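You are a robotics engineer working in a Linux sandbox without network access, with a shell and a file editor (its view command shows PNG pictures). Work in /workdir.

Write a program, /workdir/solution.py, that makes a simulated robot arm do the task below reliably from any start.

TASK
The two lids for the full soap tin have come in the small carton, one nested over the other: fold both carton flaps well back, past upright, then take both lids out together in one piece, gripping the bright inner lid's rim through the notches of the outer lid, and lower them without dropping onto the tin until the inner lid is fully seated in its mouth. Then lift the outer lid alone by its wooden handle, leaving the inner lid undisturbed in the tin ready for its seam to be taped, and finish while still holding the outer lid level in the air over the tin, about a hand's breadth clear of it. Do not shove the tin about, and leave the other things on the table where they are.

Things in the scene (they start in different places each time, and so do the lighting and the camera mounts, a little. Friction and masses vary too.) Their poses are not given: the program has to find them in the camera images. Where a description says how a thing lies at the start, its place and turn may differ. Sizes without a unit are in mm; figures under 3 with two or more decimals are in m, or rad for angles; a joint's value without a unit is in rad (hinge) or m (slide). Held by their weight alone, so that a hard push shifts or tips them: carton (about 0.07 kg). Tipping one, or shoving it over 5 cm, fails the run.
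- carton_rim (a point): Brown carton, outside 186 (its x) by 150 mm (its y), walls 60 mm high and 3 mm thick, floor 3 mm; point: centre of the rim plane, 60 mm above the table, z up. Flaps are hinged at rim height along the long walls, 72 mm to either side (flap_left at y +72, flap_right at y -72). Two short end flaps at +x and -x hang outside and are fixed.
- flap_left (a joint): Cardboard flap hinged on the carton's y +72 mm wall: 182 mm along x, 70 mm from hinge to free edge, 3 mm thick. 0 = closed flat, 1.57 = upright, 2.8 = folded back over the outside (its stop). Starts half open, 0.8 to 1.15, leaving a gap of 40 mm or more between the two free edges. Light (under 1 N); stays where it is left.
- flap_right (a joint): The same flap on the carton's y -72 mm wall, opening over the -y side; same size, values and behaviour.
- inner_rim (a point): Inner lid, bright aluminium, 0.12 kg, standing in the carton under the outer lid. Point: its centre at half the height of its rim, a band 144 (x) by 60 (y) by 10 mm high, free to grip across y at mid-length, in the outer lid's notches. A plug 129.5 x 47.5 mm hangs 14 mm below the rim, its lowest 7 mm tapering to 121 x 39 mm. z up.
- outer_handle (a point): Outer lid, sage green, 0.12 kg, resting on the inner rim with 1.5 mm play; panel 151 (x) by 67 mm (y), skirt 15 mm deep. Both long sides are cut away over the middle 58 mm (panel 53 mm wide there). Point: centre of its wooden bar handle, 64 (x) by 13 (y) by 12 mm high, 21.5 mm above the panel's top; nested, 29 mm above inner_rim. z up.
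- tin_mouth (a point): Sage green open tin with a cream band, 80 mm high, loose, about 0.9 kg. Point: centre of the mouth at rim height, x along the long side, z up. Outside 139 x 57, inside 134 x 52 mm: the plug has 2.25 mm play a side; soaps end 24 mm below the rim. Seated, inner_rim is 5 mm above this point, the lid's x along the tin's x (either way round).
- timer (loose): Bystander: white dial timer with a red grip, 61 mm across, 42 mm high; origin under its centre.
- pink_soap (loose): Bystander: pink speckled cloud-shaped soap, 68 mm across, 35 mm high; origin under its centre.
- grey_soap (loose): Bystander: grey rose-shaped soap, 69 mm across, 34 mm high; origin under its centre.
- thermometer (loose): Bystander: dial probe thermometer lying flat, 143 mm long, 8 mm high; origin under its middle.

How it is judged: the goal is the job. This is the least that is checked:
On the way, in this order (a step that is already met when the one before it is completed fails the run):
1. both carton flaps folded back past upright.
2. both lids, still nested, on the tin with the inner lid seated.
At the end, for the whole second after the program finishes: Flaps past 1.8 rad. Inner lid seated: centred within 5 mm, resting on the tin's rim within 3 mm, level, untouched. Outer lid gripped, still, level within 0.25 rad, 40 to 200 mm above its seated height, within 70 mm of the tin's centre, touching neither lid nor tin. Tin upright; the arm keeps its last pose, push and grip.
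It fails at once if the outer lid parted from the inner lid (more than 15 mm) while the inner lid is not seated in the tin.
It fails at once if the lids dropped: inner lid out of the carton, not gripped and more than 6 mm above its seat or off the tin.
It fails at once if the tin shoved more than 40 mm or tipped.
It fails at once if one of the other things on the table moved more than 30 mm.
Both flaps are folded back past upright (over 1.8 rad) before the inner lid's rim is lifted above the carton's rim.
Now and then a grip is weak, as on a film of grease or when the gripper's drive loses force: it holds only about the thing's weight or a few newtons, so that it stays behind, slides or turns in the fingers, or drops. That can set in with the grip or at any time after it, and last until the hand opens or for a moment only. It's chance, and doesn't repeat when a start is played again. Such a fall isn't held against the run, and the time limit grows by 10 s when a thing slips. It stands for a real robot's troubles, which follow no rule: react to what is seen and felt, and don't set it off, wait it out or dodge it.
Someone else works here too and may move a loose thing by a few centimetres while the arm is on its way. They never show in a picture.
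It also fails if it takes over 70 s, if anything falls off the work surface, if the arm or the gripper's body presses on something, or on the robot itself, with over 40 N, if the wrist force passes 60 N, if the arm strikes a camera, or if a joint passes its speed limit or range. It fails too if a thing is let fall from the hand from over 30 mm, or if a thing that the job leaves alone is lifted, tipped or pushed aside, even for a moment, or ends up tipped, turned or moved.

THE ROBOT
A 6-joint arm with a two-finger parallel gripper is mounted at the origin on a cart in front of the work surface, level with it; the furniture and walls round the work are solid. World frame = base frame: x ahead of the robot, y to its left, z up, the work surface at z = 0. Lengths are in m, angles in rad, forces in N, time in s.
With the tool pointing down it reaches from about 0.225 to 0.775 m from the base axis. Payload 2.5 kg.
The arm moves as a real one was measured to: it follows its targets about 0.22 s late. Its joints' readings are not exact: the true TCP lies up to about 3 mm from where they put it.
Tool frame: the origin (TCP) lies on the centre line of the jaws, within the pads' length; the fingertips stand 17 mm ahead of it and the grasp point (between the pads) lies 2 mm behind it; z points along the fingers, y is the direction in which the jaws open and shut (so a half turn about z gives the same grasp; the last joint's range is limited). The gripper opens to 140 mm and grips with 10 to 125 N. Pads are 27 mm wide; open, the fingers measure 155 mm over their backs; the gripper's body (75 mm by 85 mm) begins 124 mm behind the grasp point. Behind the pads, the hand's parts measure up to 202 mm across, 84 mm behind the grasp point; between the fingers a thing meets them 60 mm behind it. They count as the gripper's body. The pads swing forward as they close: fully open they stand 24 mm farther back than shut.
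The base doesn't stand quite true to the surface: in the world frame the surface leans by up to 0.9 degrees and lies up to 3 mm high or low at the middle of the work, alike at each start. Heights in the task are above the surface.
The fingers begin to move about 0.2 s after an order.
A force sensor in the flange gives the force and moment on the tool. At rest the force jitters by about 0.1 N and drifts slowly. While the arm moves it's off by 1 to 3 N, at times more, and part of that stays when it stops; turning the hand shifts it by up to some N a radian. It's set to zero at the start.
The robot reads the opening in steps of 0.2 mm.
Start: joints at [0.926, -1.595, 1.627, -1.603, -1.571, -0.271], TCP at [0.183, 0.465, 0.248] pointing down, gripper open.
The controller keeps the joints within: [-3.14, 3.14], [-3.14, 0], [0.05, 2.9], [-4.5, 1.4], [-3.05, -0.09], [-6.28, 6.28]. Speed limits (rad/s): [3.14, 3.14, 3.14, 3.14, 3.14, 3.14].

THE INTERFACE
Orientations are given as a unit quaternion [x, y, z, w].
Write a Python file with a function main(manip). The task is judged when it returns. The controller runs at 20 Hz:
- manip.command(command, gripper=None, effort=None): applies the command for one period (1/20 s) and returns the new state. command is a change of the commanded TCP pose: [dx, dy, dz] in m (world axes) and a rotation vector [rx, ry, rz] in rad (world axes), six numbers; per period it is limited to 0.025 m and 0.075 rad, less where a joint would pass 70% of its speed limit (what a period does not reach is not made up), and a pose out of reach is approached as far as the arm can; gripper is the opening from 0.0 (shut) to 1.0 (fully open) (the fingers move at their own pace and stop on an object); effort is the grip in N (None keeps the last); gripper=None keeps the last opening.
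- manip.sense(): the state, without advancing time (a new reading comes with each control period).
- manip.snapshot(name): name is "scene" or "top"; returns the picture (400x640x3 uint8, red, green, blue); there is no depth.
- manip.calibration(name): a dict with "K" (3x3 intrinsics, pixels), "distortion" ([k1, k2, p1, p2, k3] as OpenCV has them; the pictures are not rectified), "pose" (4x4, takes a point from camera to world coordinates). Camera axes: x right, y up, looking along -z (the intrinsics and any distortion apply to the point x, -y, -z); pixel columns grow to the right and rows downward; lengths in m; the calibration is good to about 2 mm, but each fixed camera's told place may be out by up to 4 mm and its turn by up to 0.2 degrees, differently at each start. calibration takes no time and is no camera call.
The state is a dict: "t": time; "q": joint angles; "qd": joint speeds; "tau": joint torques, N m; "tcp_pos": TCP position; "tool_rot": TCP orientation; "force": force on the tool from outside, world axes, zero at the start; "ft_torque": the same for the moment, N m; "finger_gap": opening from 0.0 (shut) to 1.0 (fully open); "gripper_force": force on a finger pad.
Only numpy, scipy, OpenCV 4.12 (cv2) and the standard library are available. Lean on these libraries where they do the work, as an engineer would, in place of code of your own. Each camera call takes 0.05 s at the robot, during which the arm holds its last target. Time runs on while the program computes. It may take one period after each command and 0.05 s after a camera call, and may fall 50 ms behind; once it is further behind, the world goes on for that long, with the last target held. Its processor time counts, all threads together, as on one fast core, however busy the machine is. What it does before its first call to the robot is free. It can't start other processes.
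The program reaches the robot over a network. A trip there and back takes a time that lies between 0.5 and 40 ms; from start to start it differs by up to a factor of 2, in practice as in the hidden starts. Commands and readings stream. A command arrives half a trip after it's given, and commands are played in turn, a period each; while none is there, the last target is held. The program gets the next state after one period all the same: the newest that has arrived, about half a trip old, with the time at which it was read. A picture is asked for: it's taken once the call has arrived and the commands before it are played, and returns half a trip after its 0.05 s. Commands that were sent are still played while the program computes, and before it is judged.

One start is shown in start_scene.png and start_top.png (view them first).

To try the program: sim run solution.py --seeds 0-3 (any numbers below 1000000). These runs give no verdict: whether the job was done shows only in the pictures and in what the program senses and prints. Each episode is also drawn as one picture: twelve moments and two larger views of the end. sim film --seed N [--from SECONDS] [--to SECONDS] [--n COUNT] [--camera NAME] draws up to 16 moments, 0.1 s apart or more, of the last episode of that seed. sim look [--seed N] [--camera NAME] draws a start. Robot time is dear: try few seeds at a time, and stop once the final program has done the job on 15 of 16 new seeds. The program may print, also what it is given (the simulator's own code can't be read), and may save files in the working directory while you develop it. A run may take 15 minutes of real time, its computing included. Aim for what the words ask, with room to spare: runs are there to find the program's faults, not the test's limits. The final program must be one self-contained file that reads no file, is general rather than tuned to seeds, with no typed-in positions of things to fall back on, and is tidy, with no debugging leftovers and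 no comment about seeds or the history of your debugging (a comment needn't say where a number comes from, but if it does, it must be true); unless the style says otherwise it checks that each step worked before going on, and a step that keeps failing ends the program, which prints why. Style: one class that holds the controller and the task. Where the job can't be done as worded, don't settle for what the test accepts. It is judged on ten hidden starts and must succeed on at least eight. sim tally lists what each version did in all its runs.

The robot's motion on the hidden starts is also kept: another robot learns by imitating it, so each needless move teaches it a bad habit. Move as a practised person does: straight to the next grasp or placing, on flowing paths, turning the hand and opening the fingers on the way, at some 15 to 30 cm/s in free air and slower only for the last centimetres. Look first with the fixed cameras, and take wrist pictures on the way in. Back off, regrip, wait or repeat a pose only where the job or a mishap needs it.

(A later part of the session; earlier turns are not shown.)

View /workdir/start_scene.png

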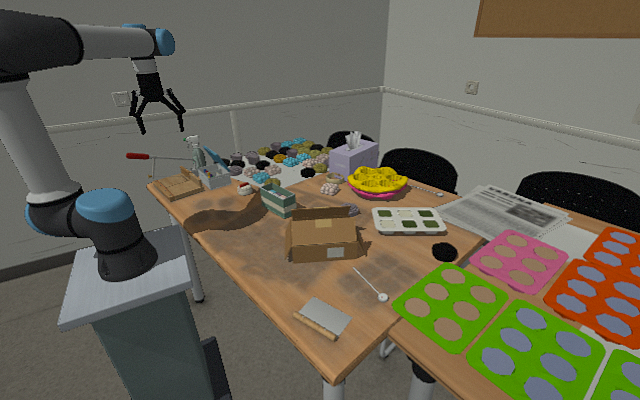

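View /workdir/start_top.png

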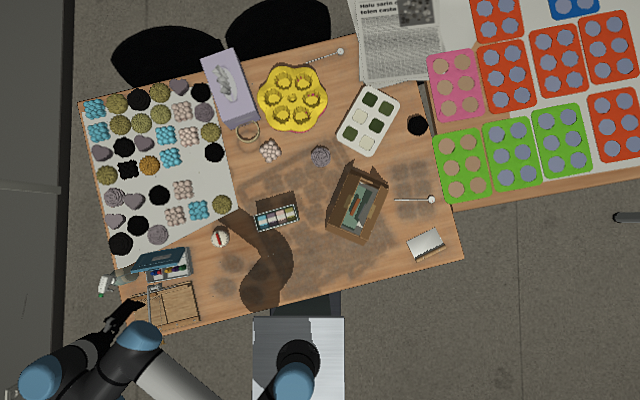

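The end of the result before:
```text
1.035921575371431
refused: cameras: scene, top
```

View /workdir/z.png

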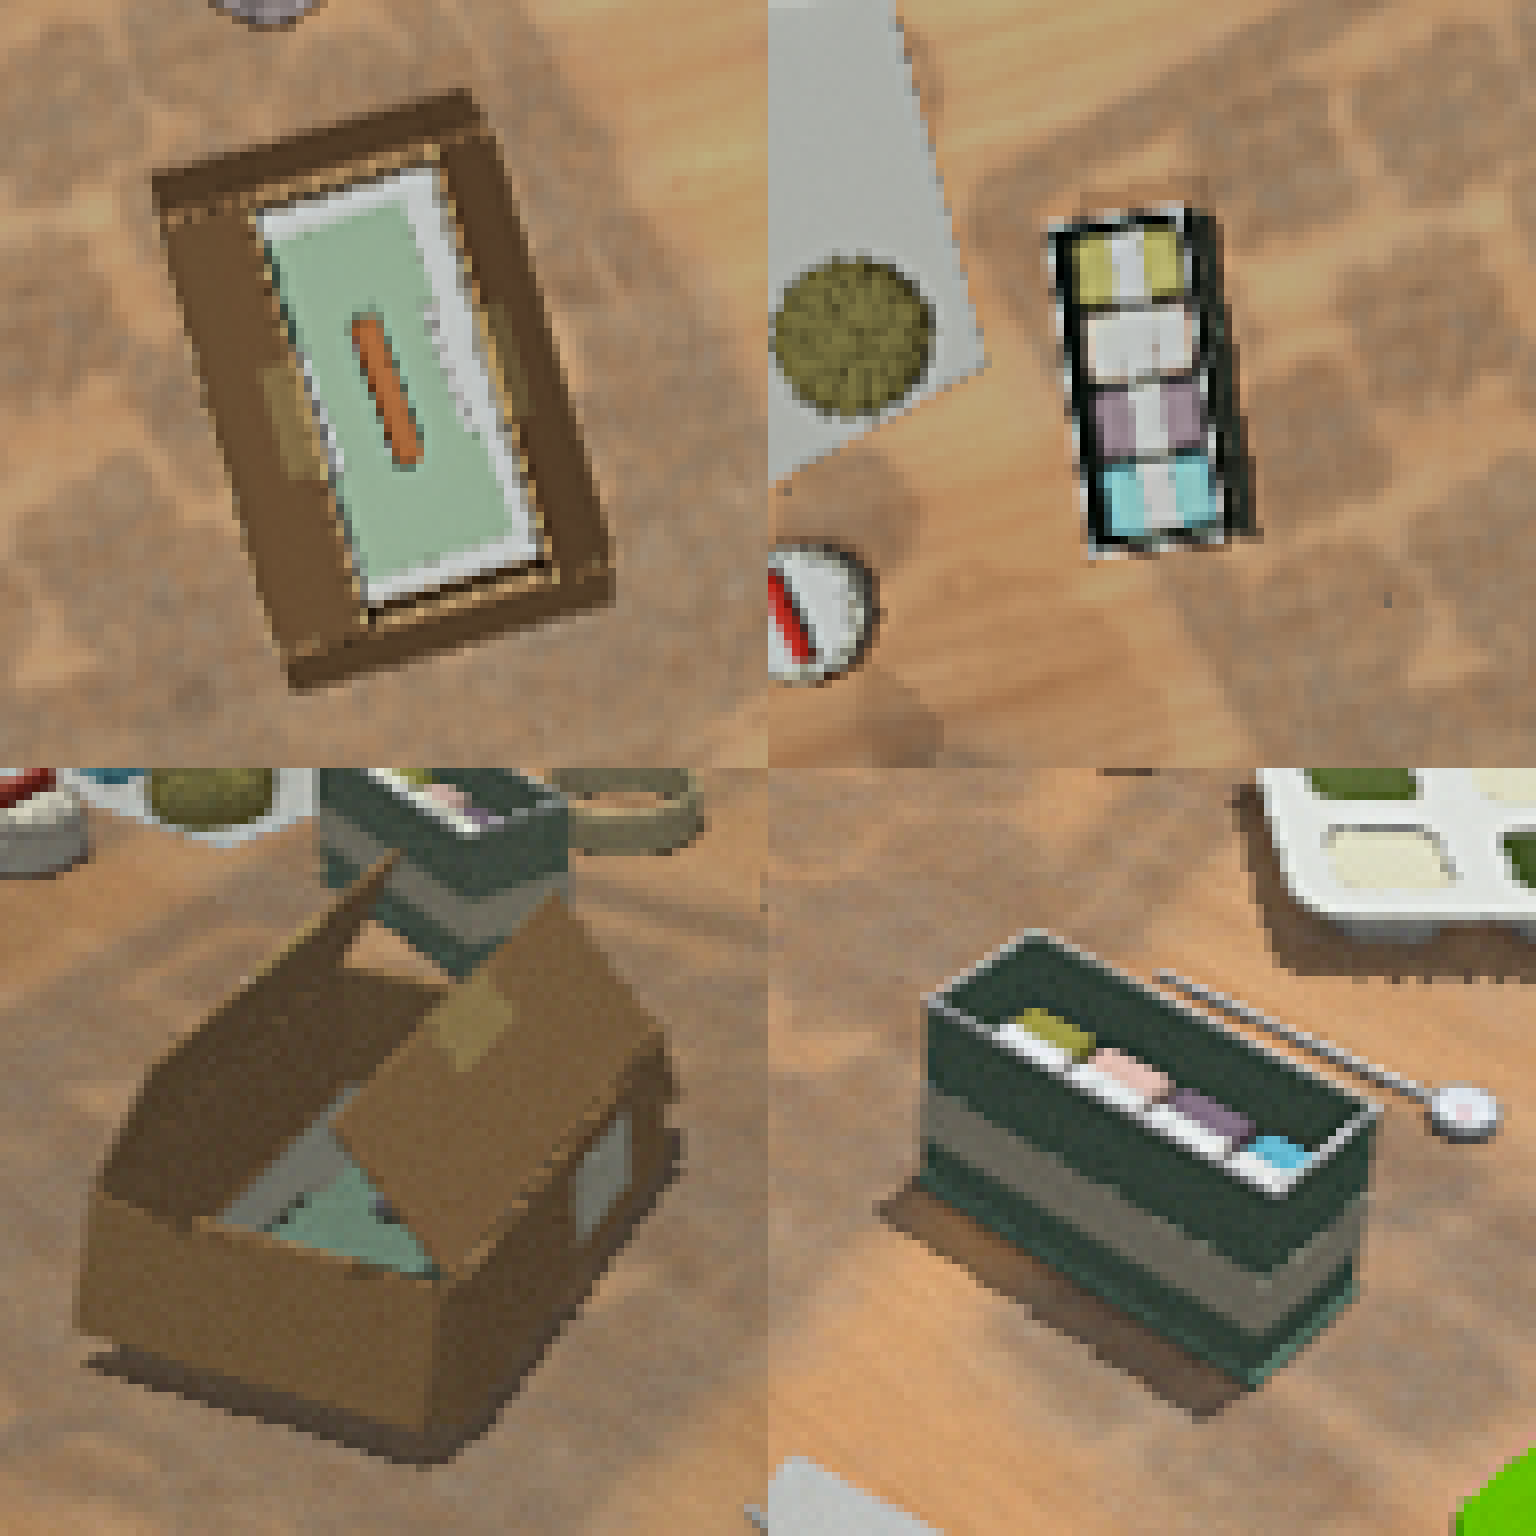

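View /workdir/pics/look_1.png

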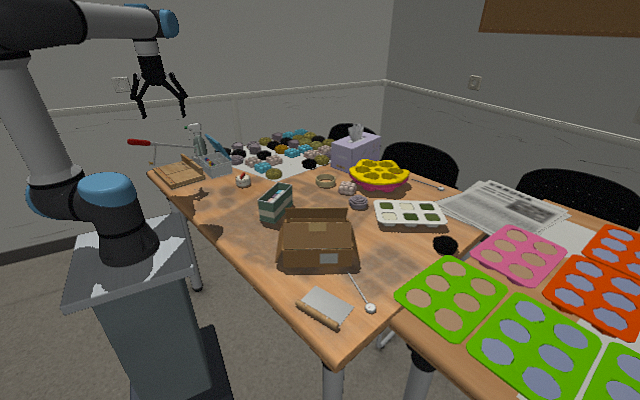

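```bash
cd /workdir; cat > z2.py <<'E'
import pickle,cv2,numpy as np
d=pickle.load(open('data/s11.pkl','rb'))
out=[]
for s in (11,4,6):
  d=pickle.load(open(f'data/s{s}.pkl','rb'))
  for n,(x0,y0) in (('top',(220,140)),('scene',(220,160))):
    im=d[n][0][y0:y0+135,x0:x0+200].astype(np.float32)+4
    R,G,B=im[...,0],im[...,1],im[...,2]
    f=[128+2*(G-R),128+400*np.log(G/R),(np.log(B)-2.5)*85,128+250*(np.log(R/B)-.5)]
    out.append(np.hstack([cv2.resize(np.clip(a,0,255).astype(np.uint8),None,fx=2,fy=2,interpolation=0) for a in f]))
cv2.imwrite('z.png',np.vstack(out))
E
python3 z2.py
```

View /workdir/z.png

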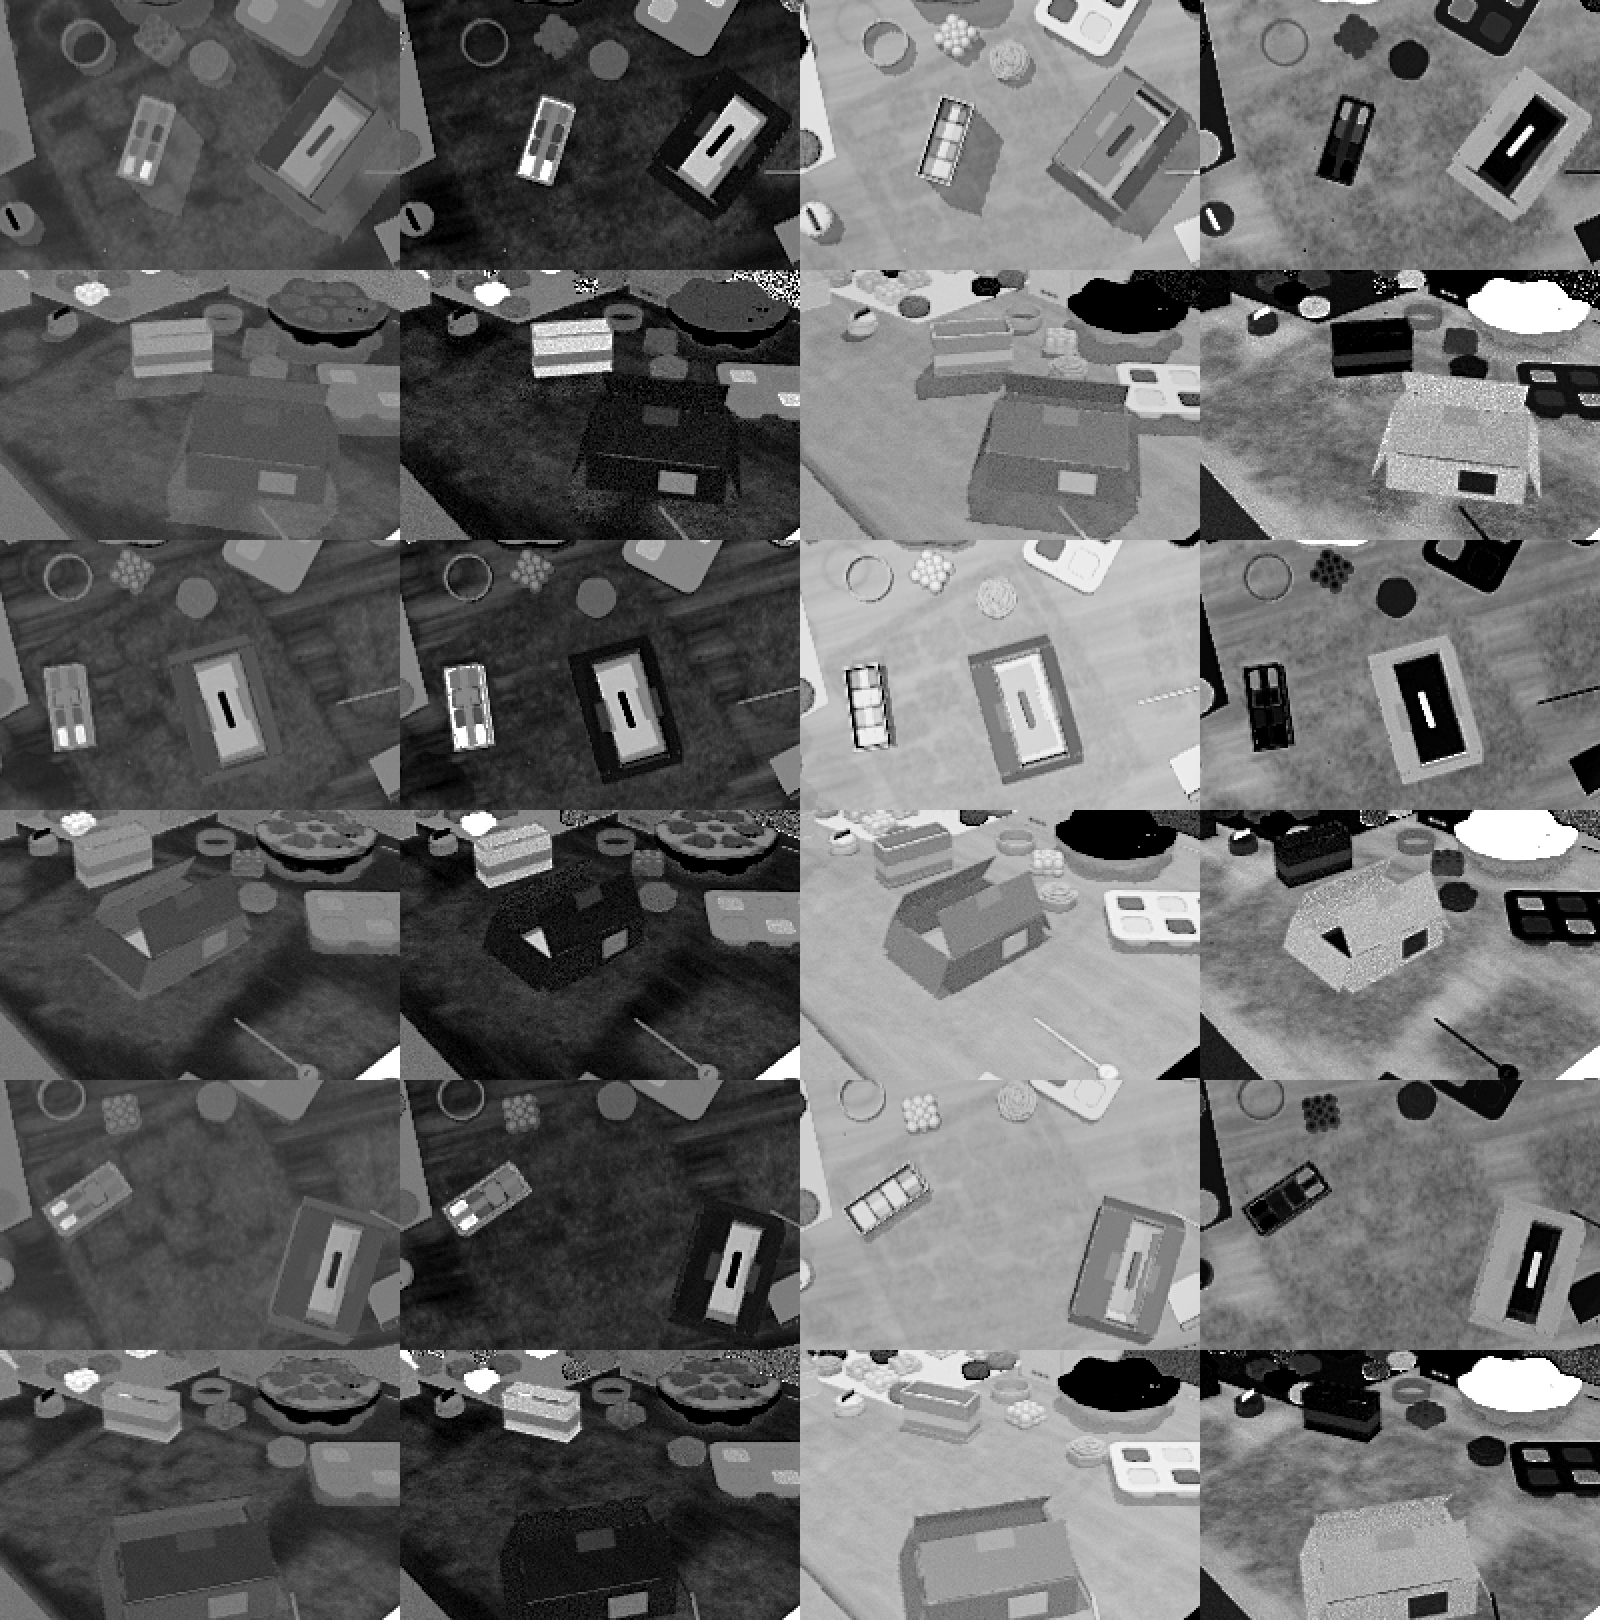

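```bash
cd /workdir; cat > vis.py <<'E'
from collections import namedtuple

import cv2
import numpy as np
from scipy.optimize import minimize
from scipy.spatial.transform import Rotation

cv2.setNumThreads(1)

# --------------------------------------------------------------------------------------
# Shapes. A pose is [x, y, z, yaw, roll, pitch]; the carton's has its two flap angles too.
# --------------------------------------------------------------------------------------

Box = namedtuple("Box", "rot centre half look")

CARTON_HEIGHT, HINGE_Y, FLAP_LENGTH = 0.060, 0.072, 0.070
TIN_HEIGHT = 0.080
RIM_WIDTH, RIM_HALF_HEIGHT = 0.060, 0.005
HANDLE_WIDTH, HANDLE_ABOVE_RIM = 0.013, 0.029
PLUG_DEPTH = 0.014
END_FLAP = [0.050, 0.35]


def turn(axis, angle):
    """Rotation matrix about the x, y or z axis (0, 1, 2)."""
    i, j = (axis + 1) % 3, (axis + 2) % 3
    rot = np.eye(3)
    rot[i, i] = rot[j, j] = np.cos(angle)
    rot[j, i], rot[i, j] = np.sin(angle), -np.sin(angle)
    return rot


def attitude(pose):
    return turn(2, pose[3]) @ turn(1, pose[5]) @ turn(0, pose[4])


def placed(pose, parts):
    """Boxes from parts (centre in mm, size in mm, look[, rotation]) given in a thing's frame."""
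    rot = attitude(pose)
    return [Box(rot @ own[0] if own else rot, pose[:3] + rot @ centre / 1e3, np.array(size) / 2e3, look)
            for centre, size, look, *own in parts]


def tin_shape(pose):
    """Origin: the centre of the mouth."""
    return placed(pose, [((0, 0, -40), (139, 57, 80), "tin"), ((0, 0, 0), (136.5, 54.5, 0), "rim")])


def lid_shape(pose):
    """The outer lid. Origin: where the inner rim's centre is when they are nested."""
    return placed(pose, [((52.25, 0, 0), (46.5, 67, 15), "lid"), ((-52.25, 0, 0), (46.5, 67, 15), "lid"),
                         ((0, 0, 6.25), (58, 53, 2.5), "lid"), ((0, 0, 29), (64, 13, 12), "wood")])


def carton_shape(pose):
    """Origin: the centre of the rim plane."""
    parts = []
    for side, angle in ((1, pose[6]), (-1, pose[7])):
        flap, hang = turn(0, -side * angle), turn(1, -side * END_FLAP[1])
        L = END_FLAP[0] * 1e3
        parts += [((0, side * 73.5, -30), (186, 3, 60), "card"), ((side * 91.5, 0, -30), (3, 150, 60), "card"),
                  ((0, side * 72, 0) + flap @ (0, -side * 35, 0), (182, 70, 3), "card", flap),
                  ((side * 94, 0, 0) + hang @ (0, 0, -L / 2), (3, 146, L), "card", hang)]
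    return placed(pose, parts)


# --------------------------------------------------------------------------------------
# Vision: outlines of the shapes are matched to colour edges in both pictures.
# --------------------------------------------------------------------------------------

View = namedtuple("View", "cal planes")
Outline = namedtuple("Outline", "box local points normals look")
Fit = namedtuple("Fit", "pose shift support spread")

GREEN, WARM, BLUE = range(3)
# look: colour plane, its weights just inside, on and just outside an outline, and a clear contrast
CONTRAST = {"tin": (WARM, (-1, 0, 1), 0.40), "rim": (BLUE, (-0.5, 1, -0.5), 0.8),
            "lid": (GREEN, (1, 0, -1), 0.20), "wood": (GREEN, (-1, 0, 1), 0.55),
            "card": (WARM, (1, 0, -1), 0.25)}
# an outline cannot be seen against these
BLENDS_WITH = {"tin": ("lid", "arm"), "rim": ("arm",), "lid": ("lid", "tin", "arm"),
               "wood": ("arm",), "card": ("card", "arm")}
TAP = 0.9           # pixels from an outline to the samples on either side
SPACING = 0.004     # between outline points
EDGES = [(k, (k + 1) % 3, (k + 2) % 3, a, b) for k in range(3) for a in (-1, 1) for b in (-1, 1)]


def make_view(picture, cal):
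    """Log colour ratios, which shadows hardly change, and the log of blue for the tin's bright rim."""
    red, green, blue = cv2.split(cv2.LUT(picture, np.log(np.arange(256, dtype=np.float32) + 6)))
    planes = (np.clip(green - red, -0.6, 0.2), np.clip(red - blue, 0.0, 1.1), blue)
    return View(cal, [cv2.GaussianBlur(p, (3, 3), 0.5) for p in planes])


def project(cal, points):
    local = (points - cal["pose"][:3, 3]) @ cal["pose"][:3, :3]
    x, y = -local[..., 0] / local[..., 2], local[..., 1] / local[..., 2]
    k1, k2, p1, p2, k3 = cal["distortion"]
    r2 = x * x + y * y
    radial = 1 + r2 * (k1 + r2 * (k2 + r2 * k3))
    bent = np.stack([x * radial + 2 * p1 * x * y + p2 * (r2 + 2 * x * x),
                     y * radial + 2 * p2 * x * y + p1 * (r2 + 2 * y * y)], -1)
    return bent @ cal["K"][:2, :2].T + cal["K"][:2, 2]


def sample(plane, pixels):
    return cv2.remap(plane, pixels.astype(np.float32), None, cv2.INTER_LINEAR, borderMode=cv2.BORDER_REPLICATE)


def ray_hits(eye, points, boxes):
    """Where the rays from eye through points enter the boxes: 1 at the point, inf for a miss."""
    rot, centre, half = (np.array([box[i] for box in boxes]) for i in range(3))
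    origin = np.einsum("bi,bij->bj", eye - centre, rot)[:, :, None]
    inverse = 1 / (rot.transpose(0, 2, 1) @ (points - eye).T + 1e-12)
    middle, reach = -origin * inverse, half[:, :, None] * np.abs(inverse)
    enter, leave = (middle - reach).max(1), (middle + reach).min(1)
    return np.where(enter < leave, enter, np.inf)


def outline(cal, boxes, others, spacing=SPACING):
    """The points on the boxes' silhouettes that this camera can make out, or None."""
    eye = cal["pose"][:3, 3]
    index, local, tangent = [], [], []
    for n, box in enumerate(boxes):
        seen_from = (eye - box.centre) @ box.rot
        for k, i, j, a, b in EDGES:
            count = int(2 * box.half[k] / spacing)
            if count and (a * seen_from[i] > box.half[i]) != (b * seen_from[j] > box.half[j]):
                line = np.empty((count, 3))
                line[:, i], line[:, j] = a * box.half[i], b * box.half[j]
                line[:, k] = (np.arange(count) - (count - 1) / 2) * spacing
                local.append(line)
                index += [n] * count
                tangent += [box.rot[:, k]] * count
    index, local = np.array(index), np.vstack(local)
    points = box_points(boxes, index, local)
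    outward = np.cross(points - eye, tangent)
    outward *= np.sign(np.sum(outward * (points - np.array([b.centre for b in boxes])[index]), 1))[:, None]
    outward /= np.linalg.norm(outward, axis=1)[:, None]
    beside = points + 0.005 * outward
    everything = boxes + others
    looks = np.array([b.look for b in everything])
    blends = np.array([np.isin(looks, BLENDS_WITH[b.look]) for b in boxes])[index].T
    behind = ray_hits(eye, beside, everything)
    keep = ray_hits(eye, points, everything).min(0) > 0.998
    keep &= ~np.any(np.isfinite(behind) & blends, 0)
    if not keep.any():
        return None
    normals = project(cal, beside[keep]) - project(cal, points[keep])
    normals /= np.linalg.norm(normals, axis=1)[:, None]
    return Outline(index[keep], local[keep], points[keep], normals, looks[index[keep]])


def box_points(boxes, index, local):
    rot, centre = (np.array([box[i] for box in boxes])[index] for i in range(2))
    return centre + np.einsum("nij,nj->ni", rot, local)


def response(view, line, pixels, tap=TAP):
    """How much the picture looks like the outline (-1 to 1) at pixels[point, trial]."""
    result = np.zeros(pixels.shape[:2], np.float32)
    pixels, normals = pixels.astype(np.float32), line.normals.astype(np.float32)
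    for look in np.unique(line.look):
        plane, weights, contrast = CONTRAST[look]
        rows = line.look == look
        step = np.tile(normals[rows] * tap, pixels.shape[1]).reshape(rows.sum(), -1, 2)
        at = pixels[rows]
        total = sum(w * sample(view.planes[plane], at + side * step) for side, w in zip((-1, 0, 1), weights) if w)
        result[rows] = np.tanh(total / contrast)
    return result


def search(views, shape, pose, shift, others, reach=0.048, swing=0.36):
    """The best pose on a grid of places and turns round the given one."""
    steps = np.arange(-reach, reach + 1e-6, 0.004)
    moves = np.stack(np.meshgrid(steps, steps, [0.0]), -1).reshape(-1, 3)
    yaws = np.arange(-swing, swing + 1e-6, 0.06)
    score = np.zeros((len(yaws), len(moves)))
    for view, offset in zip(views, (np.zeros(2), shift)):
        line = outline(view.cal, shape(pose), others, 3 * SPACING)
        if line is None:
            continue
        slide = (project(view.cal, pose[:3] + moves) - project(view.cal, pose[:3]) + offset).astype(np.float32)
        for n, yaw in enumerate(yaws):
            pixels = project(view.cal, pose[:3] + (line.points - pose[:3]) @ turn(2, yaw).T).astype(np.float32)
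            trials = (np.tile(pixels, len(slide)) + slide.ravel()).reshape(len(pixels), -1, 2)
            score[n] += response(view, line, trials, 1.3).sum(0)
    n, m = np.unravel_index(score.argmax(), score.shape)
    best = pose.copy()
    best[:3] += moves[m]
    best[3] += yaws[n]
    return best


def refine(views, shape, pose, sigma, shift, others, shift_sigma=0.0):
    """Fit the pose's entries whose sigma is not zero, and with shift_sigma the pixel shift that
    brings the scene camera into agreement with the top one. Gives the mean response along the
    outline (support) and the standard deviations that remain (spread)."""
    free = np.flatnonzero(sigma)
    scale = np.r_[np.array(sigma)[free], shift_sigma, shift_sigma]
    offsets = np.linspace(-5, 5, 51)
    total = np.zeros(len(scale))
    start, start_shift = pose, shift
    for blurs in ((1.0, 0.4), (0.25,)):
        boxes = shape(pose)
        nudged = [shape(pose + 1e-4 * np.eye(len(pose))[i]) for i in free]
        profiles, slopes = [], []
        for view, shifted in zip(views, (0, 1)):
            line = outline(view.cal, boxes, others)
            if line is None:
                continue
            pixels = project(view.cal, line.points)
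            moved = project(view.cal, np.array([box_points(b, line.box, line.local) for b in nudged]))
            slope = np.sum((moved - pixels) * line.normals, -1).T / 1e-4
            slopes.append(np.c_[slope, shifted * line.normals] * scale)
            trials = (pixels + shifted * shift)[:, None] + offsets[:, None] * line.normals[:, None]
            profiles.append(response(view, line, trials))
        if not profiles:
            return Fit(pose, shift, 0.0, np.array(sigma))
        profiles, slopes = np.vstack(profiles), np.vstack(slopes)
        step = np.zeros(len(scale))
        for blur in blurs:
            def cost(step):
                miss = (offsets - (slopes @ step)[:, None]) / blur
                weighted = np.maximum(profiles, 0) * np.exp(-0.5 * miss ** 2) * (0.2 / 2.507 / blur)
                prior = total + step
                return (0.5 * prior @ prior - weighted.sum(),
                        prior - slopes.T @ np.sum(weighted * miss, 1) / blur)
            step = minimize(cost, step, jac=True, method="L-BFGS-B", options={"maxiter": 25, "ftol": 1e-5}).x
        total += step
        pose = start.copy()
        pose[free] += (total * scale)[:-2]
        shift = start_shift + (total * scale)[-2:]
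    column = np.clip(np.rint((slopes @ step - offsets[0]) / 0.2).astype(int), 0, len(offsets) - 1)
    found = np.maximum(profiles[np.arange(len(column)), column], 0)
    spread = np.zeros(len(pose))
    spread[free] = (np.sqrt(np.diag(np.linalg.inv(slopes.T * found @ slopes + np.eye(len(scale))))) * scale)[:-2]
    return Fit(pose, shift, found.mean(), spread)


def survey(view, height, template, avoid=None):
    """Sweep a flat template over the top picture, all over the arm's reach; gives the best pose."""
    cell = 0.005
    x, y = np.meshgrid(np.arange(0.15, 0.85, cell), np.arange(-0.55, 0.55, cell), indexing="ij")
    pixels = project(view.cal, np.stack([x, y, np.full_like(x, height)], -1))
    green, warm = (sample(view.planes[p], pixels) for p in (GREEN, WARM))
    maps = {"green": np.clip(green / 0.12, -1, 1), "cool": np.clip((0.3 - warm) / 0.15, -1, 1),
            "wood": np.clip((warm - 0.6) / 0.3, -1, 1)}
    allowed = np.ones(x.shape, bool) if avoid is None else np.hypot(x - avoid[0], y - avoid[1]) > 0.09
    u, v = np.mgrid[-18:19, -18:19] * cell * 1e3
    best, pose = -np.inf, None
    for yaw in np.arange(-np.pi / 2, np.pi / 2, np.pi / 20):
        along, across = np.abs(u * np.cos(yaw) + v * np.sin(yaw)), np.abs(v * np.cos(yaw) - u * np.sin(yaw))
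        kernels = {}
        for colour, weight, outer, inner in template:
            zone = (along < outer[0]) & (across < outer[1]) & ~((along < inner[0]) & (across < inner[1]))
            kernels[colour] = kernels.get(colour, 0) + weight * zone / zone.sum()
        score = sum(cv2.filter2D(maps[c], -1, k.astype(np.float32)) for c, k in kernels.items())
        at = np.unravel_index(np.where(allowed, score, -np.inf).argmax(), score.shape)
        if score[at] > best:
            best, pose = score[at], np.array([x[at], y[at], height, yaw, 0, 0])
    return pose, best


# (colour, weight, outer half size, inner half size) of rectangular zones, in mm
LID_TEMPLATE = [("green", 1, (72, 28), (38, 12)), ("wood", 0.7, (30, 6), (0, 0))]
TIN_TEMPLATE = [("cool", 1, (69, 28), (0, 0)), ("cool", -1, (85, 45), (74, 34)), ("green", 0.7, (69, 28), (60, 21))]
E
cat > tv.py <<'E'
import pickle,sys,time
from vis import *
def draw(d,name,boxes_list,shift,img=None,f=5,box=None):
    cal=d[name+'_cal']; im=(d[name][0] if img is None else img)[...,::-1]
    allb=sum(boxes_list,[]); pts=[]
    for bs in boxes_list:
        l=outline(cal,bs,[b for b in allb if not any(b is c for c in bs)])
        if l is not None: pts.append(project(cal,l.points)+(shift if name=='scene' else 0))
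    pts=np.vstack(pts); c=((pts.min(0)+pts.max(0))/2).astype(int); x0,y0=c[0]-80,c[1]-55
    im=cv2.resize(im[y0:y0+110,x0:x0+160],None,fx=f,fy=f,interpolation=cv2.INTER_CUBIC)
    for p in pts: cv2.circle(im,tuple(np.rint((p-(x0,y0)+.5)*f-.5).astype(int)),1,(255,0,255),-1)
    return im
if __name__=='__main__':
  np.set_printoptions(precision=4,suppress=True,linewidth=200)
  ims=[]
  for s in range(16):
    d=pickle.load(open(f'data/s{s}.pkl','rb')); t0=time.process_time()
    views=[make_view(d[n][0],d[n+'_cal']) for n in('top','scene')]
    lid,ls=survey(views[0],0.04,LID_TEMPLATE); tin,ts=survey(views[0],0.08,TIN_TEMPLATE,lid); t1=time.process_time()
    z=np.zeros(2)
    c=np.r_[lid[:2],0.06,lid[3],0,0,1,1]
    c=search(views,carton_shape,c,z,tin_shape(tin),0.032,0.3); t2=time.process_time()
    cf=refine(views,carton_shape,c,[.005,.005,0,.05,0,0,.15,.15],z,tin_shape(tin),1.5); t3=time.process_time()
    tin=search(views[:1],tin_shape,tin,z,carton_shape(cf.pose),0.012,0.12)
    tf=refine(views,tin_shape,tin,[.005,.005,0,.05,0,0],cf.shift,carton_shape(cf.pose),1.5)
    lid[2]=.022
    lid=search(views[:1],lid_shape,lid,z,carton_shape(cf.pose),0.016,0.18)
    lf=refine(views,lid_shape,lid,[.005,.005,0,.05,0,0],cf.shift,carton_shape(cf.pose))
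    rel=(lf.pose[:3]-cf.pose[:3])@attitude(cf.pose)
    print(s,'%.2f %.2f'%(ls,ts),'C',cf.pose[[0,1,3,6,7]],cf.shift.round(1),'%.2f'%cf.support,'T',tf.pose[[0,1,3]],tf.shift.round(1),'%.2f'%tf.support,'L',(rel[:2]*1e3).round(1),'%.3f %.2f'%(lf.pose[3]-cf.pose[3],lf.support),np.diff([t0,t1,t2,t3,time.process_time()]).round(3))
    bl=[carton_shape(cf.pose),tin_shape(tf.pose),lid_shape(lf.pose)]
    ims.append(np.hstack([draw(d,n,bl,tf.shift) for n in('top','scene')]))
  cv2.imwrite('z.png',np.vstack([ims[int(i)] for i in sys.argv[1:]]))
E
export OMP_NUM_THREADS=1 OPENBLAS_NUM_THREADS=1; python3 tv.py 0 11 6
```

View /workdir/z.png

```text
0 1.16 1.82 C [ 0.4654 -0.1401  0.6431  1.1041  0.9022] [-0.6 -0.6] 0.59 T [ 0.5991  0.0951 -1.4514] [-0.6 -0.4] 0.45 L [ 7.  -7.5] -0.028 0.61 [0.201 0.034 0.035 0.033]
1 1.59 1.82 C [0.5991 0.1325 0.5114 0.8175 1.0769] [1.5 0.7] 0.59 T [ 0.4651 -0.1262  1.2123] [1.9 0.9] 0.55 L [ 1.2 -2.9] -0.023 0.73 [0.197 0.027 0.027 0.032]
2 1.60 1.75 C [ 0.4855 -0.25   -0.4535  1.0481  1.0117] [-2.3  0.3] 0.55 T [ 0.4562 -0.0011  0.7117] [-1.8  0.4] 0.57 L [-5.5 -0.7] -0.007 0.66 [0.186 0.028 0.03  0.03 ]
3 1.36 1.91 C [ 0.5988 -0.014   0.1433  0.8484  0.9643] [-0.9  0.6] 0.57 T [ 0.4824 -0.2695  0.6204] [-0.8 -0.1] 0.54 L [ 0.1 -1. ] 0.022 0.64 [0.173 0.026 0.03  0.031]
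4 1.50 1.91 C [ 0.5038 -0.1272  0.244   1.0232  1.1296] [0.4 0. ] 0.62 T [0.5174 0.138  0.1112] [-0.2  0.3] 0.52 L [ 0.4 -0.1] 0.051 0.61 [0.198 0.026 0.023 0.025]
5 1.49 1.88 C [ 0.5066  0.0839 -0.3261  1.1403  1.0725] [0.3 0.6] 0.54 T [ 0.5019 -0.1564  0.7957] [0.6 0.4] 0.60 L [-4.8 -3.1] 0.053 0.57 [0.187 0.03  0.032 0.028]
6 1.08 1.59 C [ 0.4468 -0.3091 -0.2592  0.8556  0.8286] [-0.6 -1.4] 0.44 T [ 0.5607  0.1092 -0.9381] [-0.3 -0.4] 0.45 L [ 5.1 -8.9] 0.026 0.63 [0.183 0.028 0.036 0.034]
7 0.78 1.75 C [ 0.4276  0.1298 -0.0678  0.974   0.9389] [-0.8  0.6] 0.52 T [ 0.4469 -0.2346 -0.9831] [-1.   0.8] 0.52 L [-4.  -4.5] 0.006 0.66 [0.174 0.026 0.028 0.029]
8 1.13 1.82 C [ 0.5134 -0.2552  0.0083  0.9902  0.9048] [ 0.8 -0.4] 0.54 T [0.5716 0.096  1.2061] [ 0.6 -0.1] 0.50 L [-3.9 -6.2] 0.038 0.65 [0.196 0.03  0.03  0.033]
9 1.14 1.78 C [0.4368 0.0564 0.1494 0.9257 0.8934] [-2.2 -0.1] 0.57 T [ 0.563  -0.3451 -1.266 ] [-2.2  0.5] 0.53 L [5.3 3.6] -0.027 0.71 [0.181 0.03  0.031 0.034]
10 1.18 1.49 C [ 0.5624 -0.2437 -0.2654  1.1566  1.1025] [-0.  -0.7] 0.51 T [0.6238 0.1329 0.0978] [ 0.3 -0.4] 0.47 L [-3.   2.3] 0.040 0.62 [0.195 0.031 0.033 0.038]
11 1.38 1.97 C [ 0.553  -0.2796 -0.6456  1.0266  0.9431] [0.2 0. ] 0.57 T [ 0.5523  0.0164 -0.2904] [0.3 0.6] 0.56 L [0.1 3. ] -0.050 0.64 [0.194 0.031 0.037 0.034]
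12 1.35 1.81 C [ 0.5396 -0.2053  0.1337  0.8637  1.0132] [0.8 1.4] 0.54 T [0.5744 0.1156 0.0434] [0.4 1.1] 0.49 L [-5.5 -7.6] 0.040 0.65 [0.168 0.028 0.032 0.032]
13 0.86 1.47 C [ 0.4674  0.1009 -0.5347  1.1515  0.9257] [-0.6  0.4] 0.50 T [ 0.5117 -0.1827  1.0177] [-0.8  0.2] 0.50 L [ 4.1 -8.7] 0.042 0.62 [0.196 0.03  0.028 0.036]
14 1.40 1.67 C [ 0.6328  0.0824 -0.2264  1.0208  1.088 ] [-0.   0.3] 0.53 T [ 0.501  -0.349  -1.3767] [0.2 0.3] 0.51 L [-7.3  1.5] -0.017 0.67 [0.202 0.029 0.026 0.032]
15 1.24 1.38 C [ 0.5357 -0.0976  0.1773  1.1539  1.1063] [1.  0.7] 0.57 T [0.4423 0.1102 0.3563] [0.9 0.2] 0.47 L [5.7 0.8] -0.072 0.54 [0.185 0.028 0.032 0.034]
```

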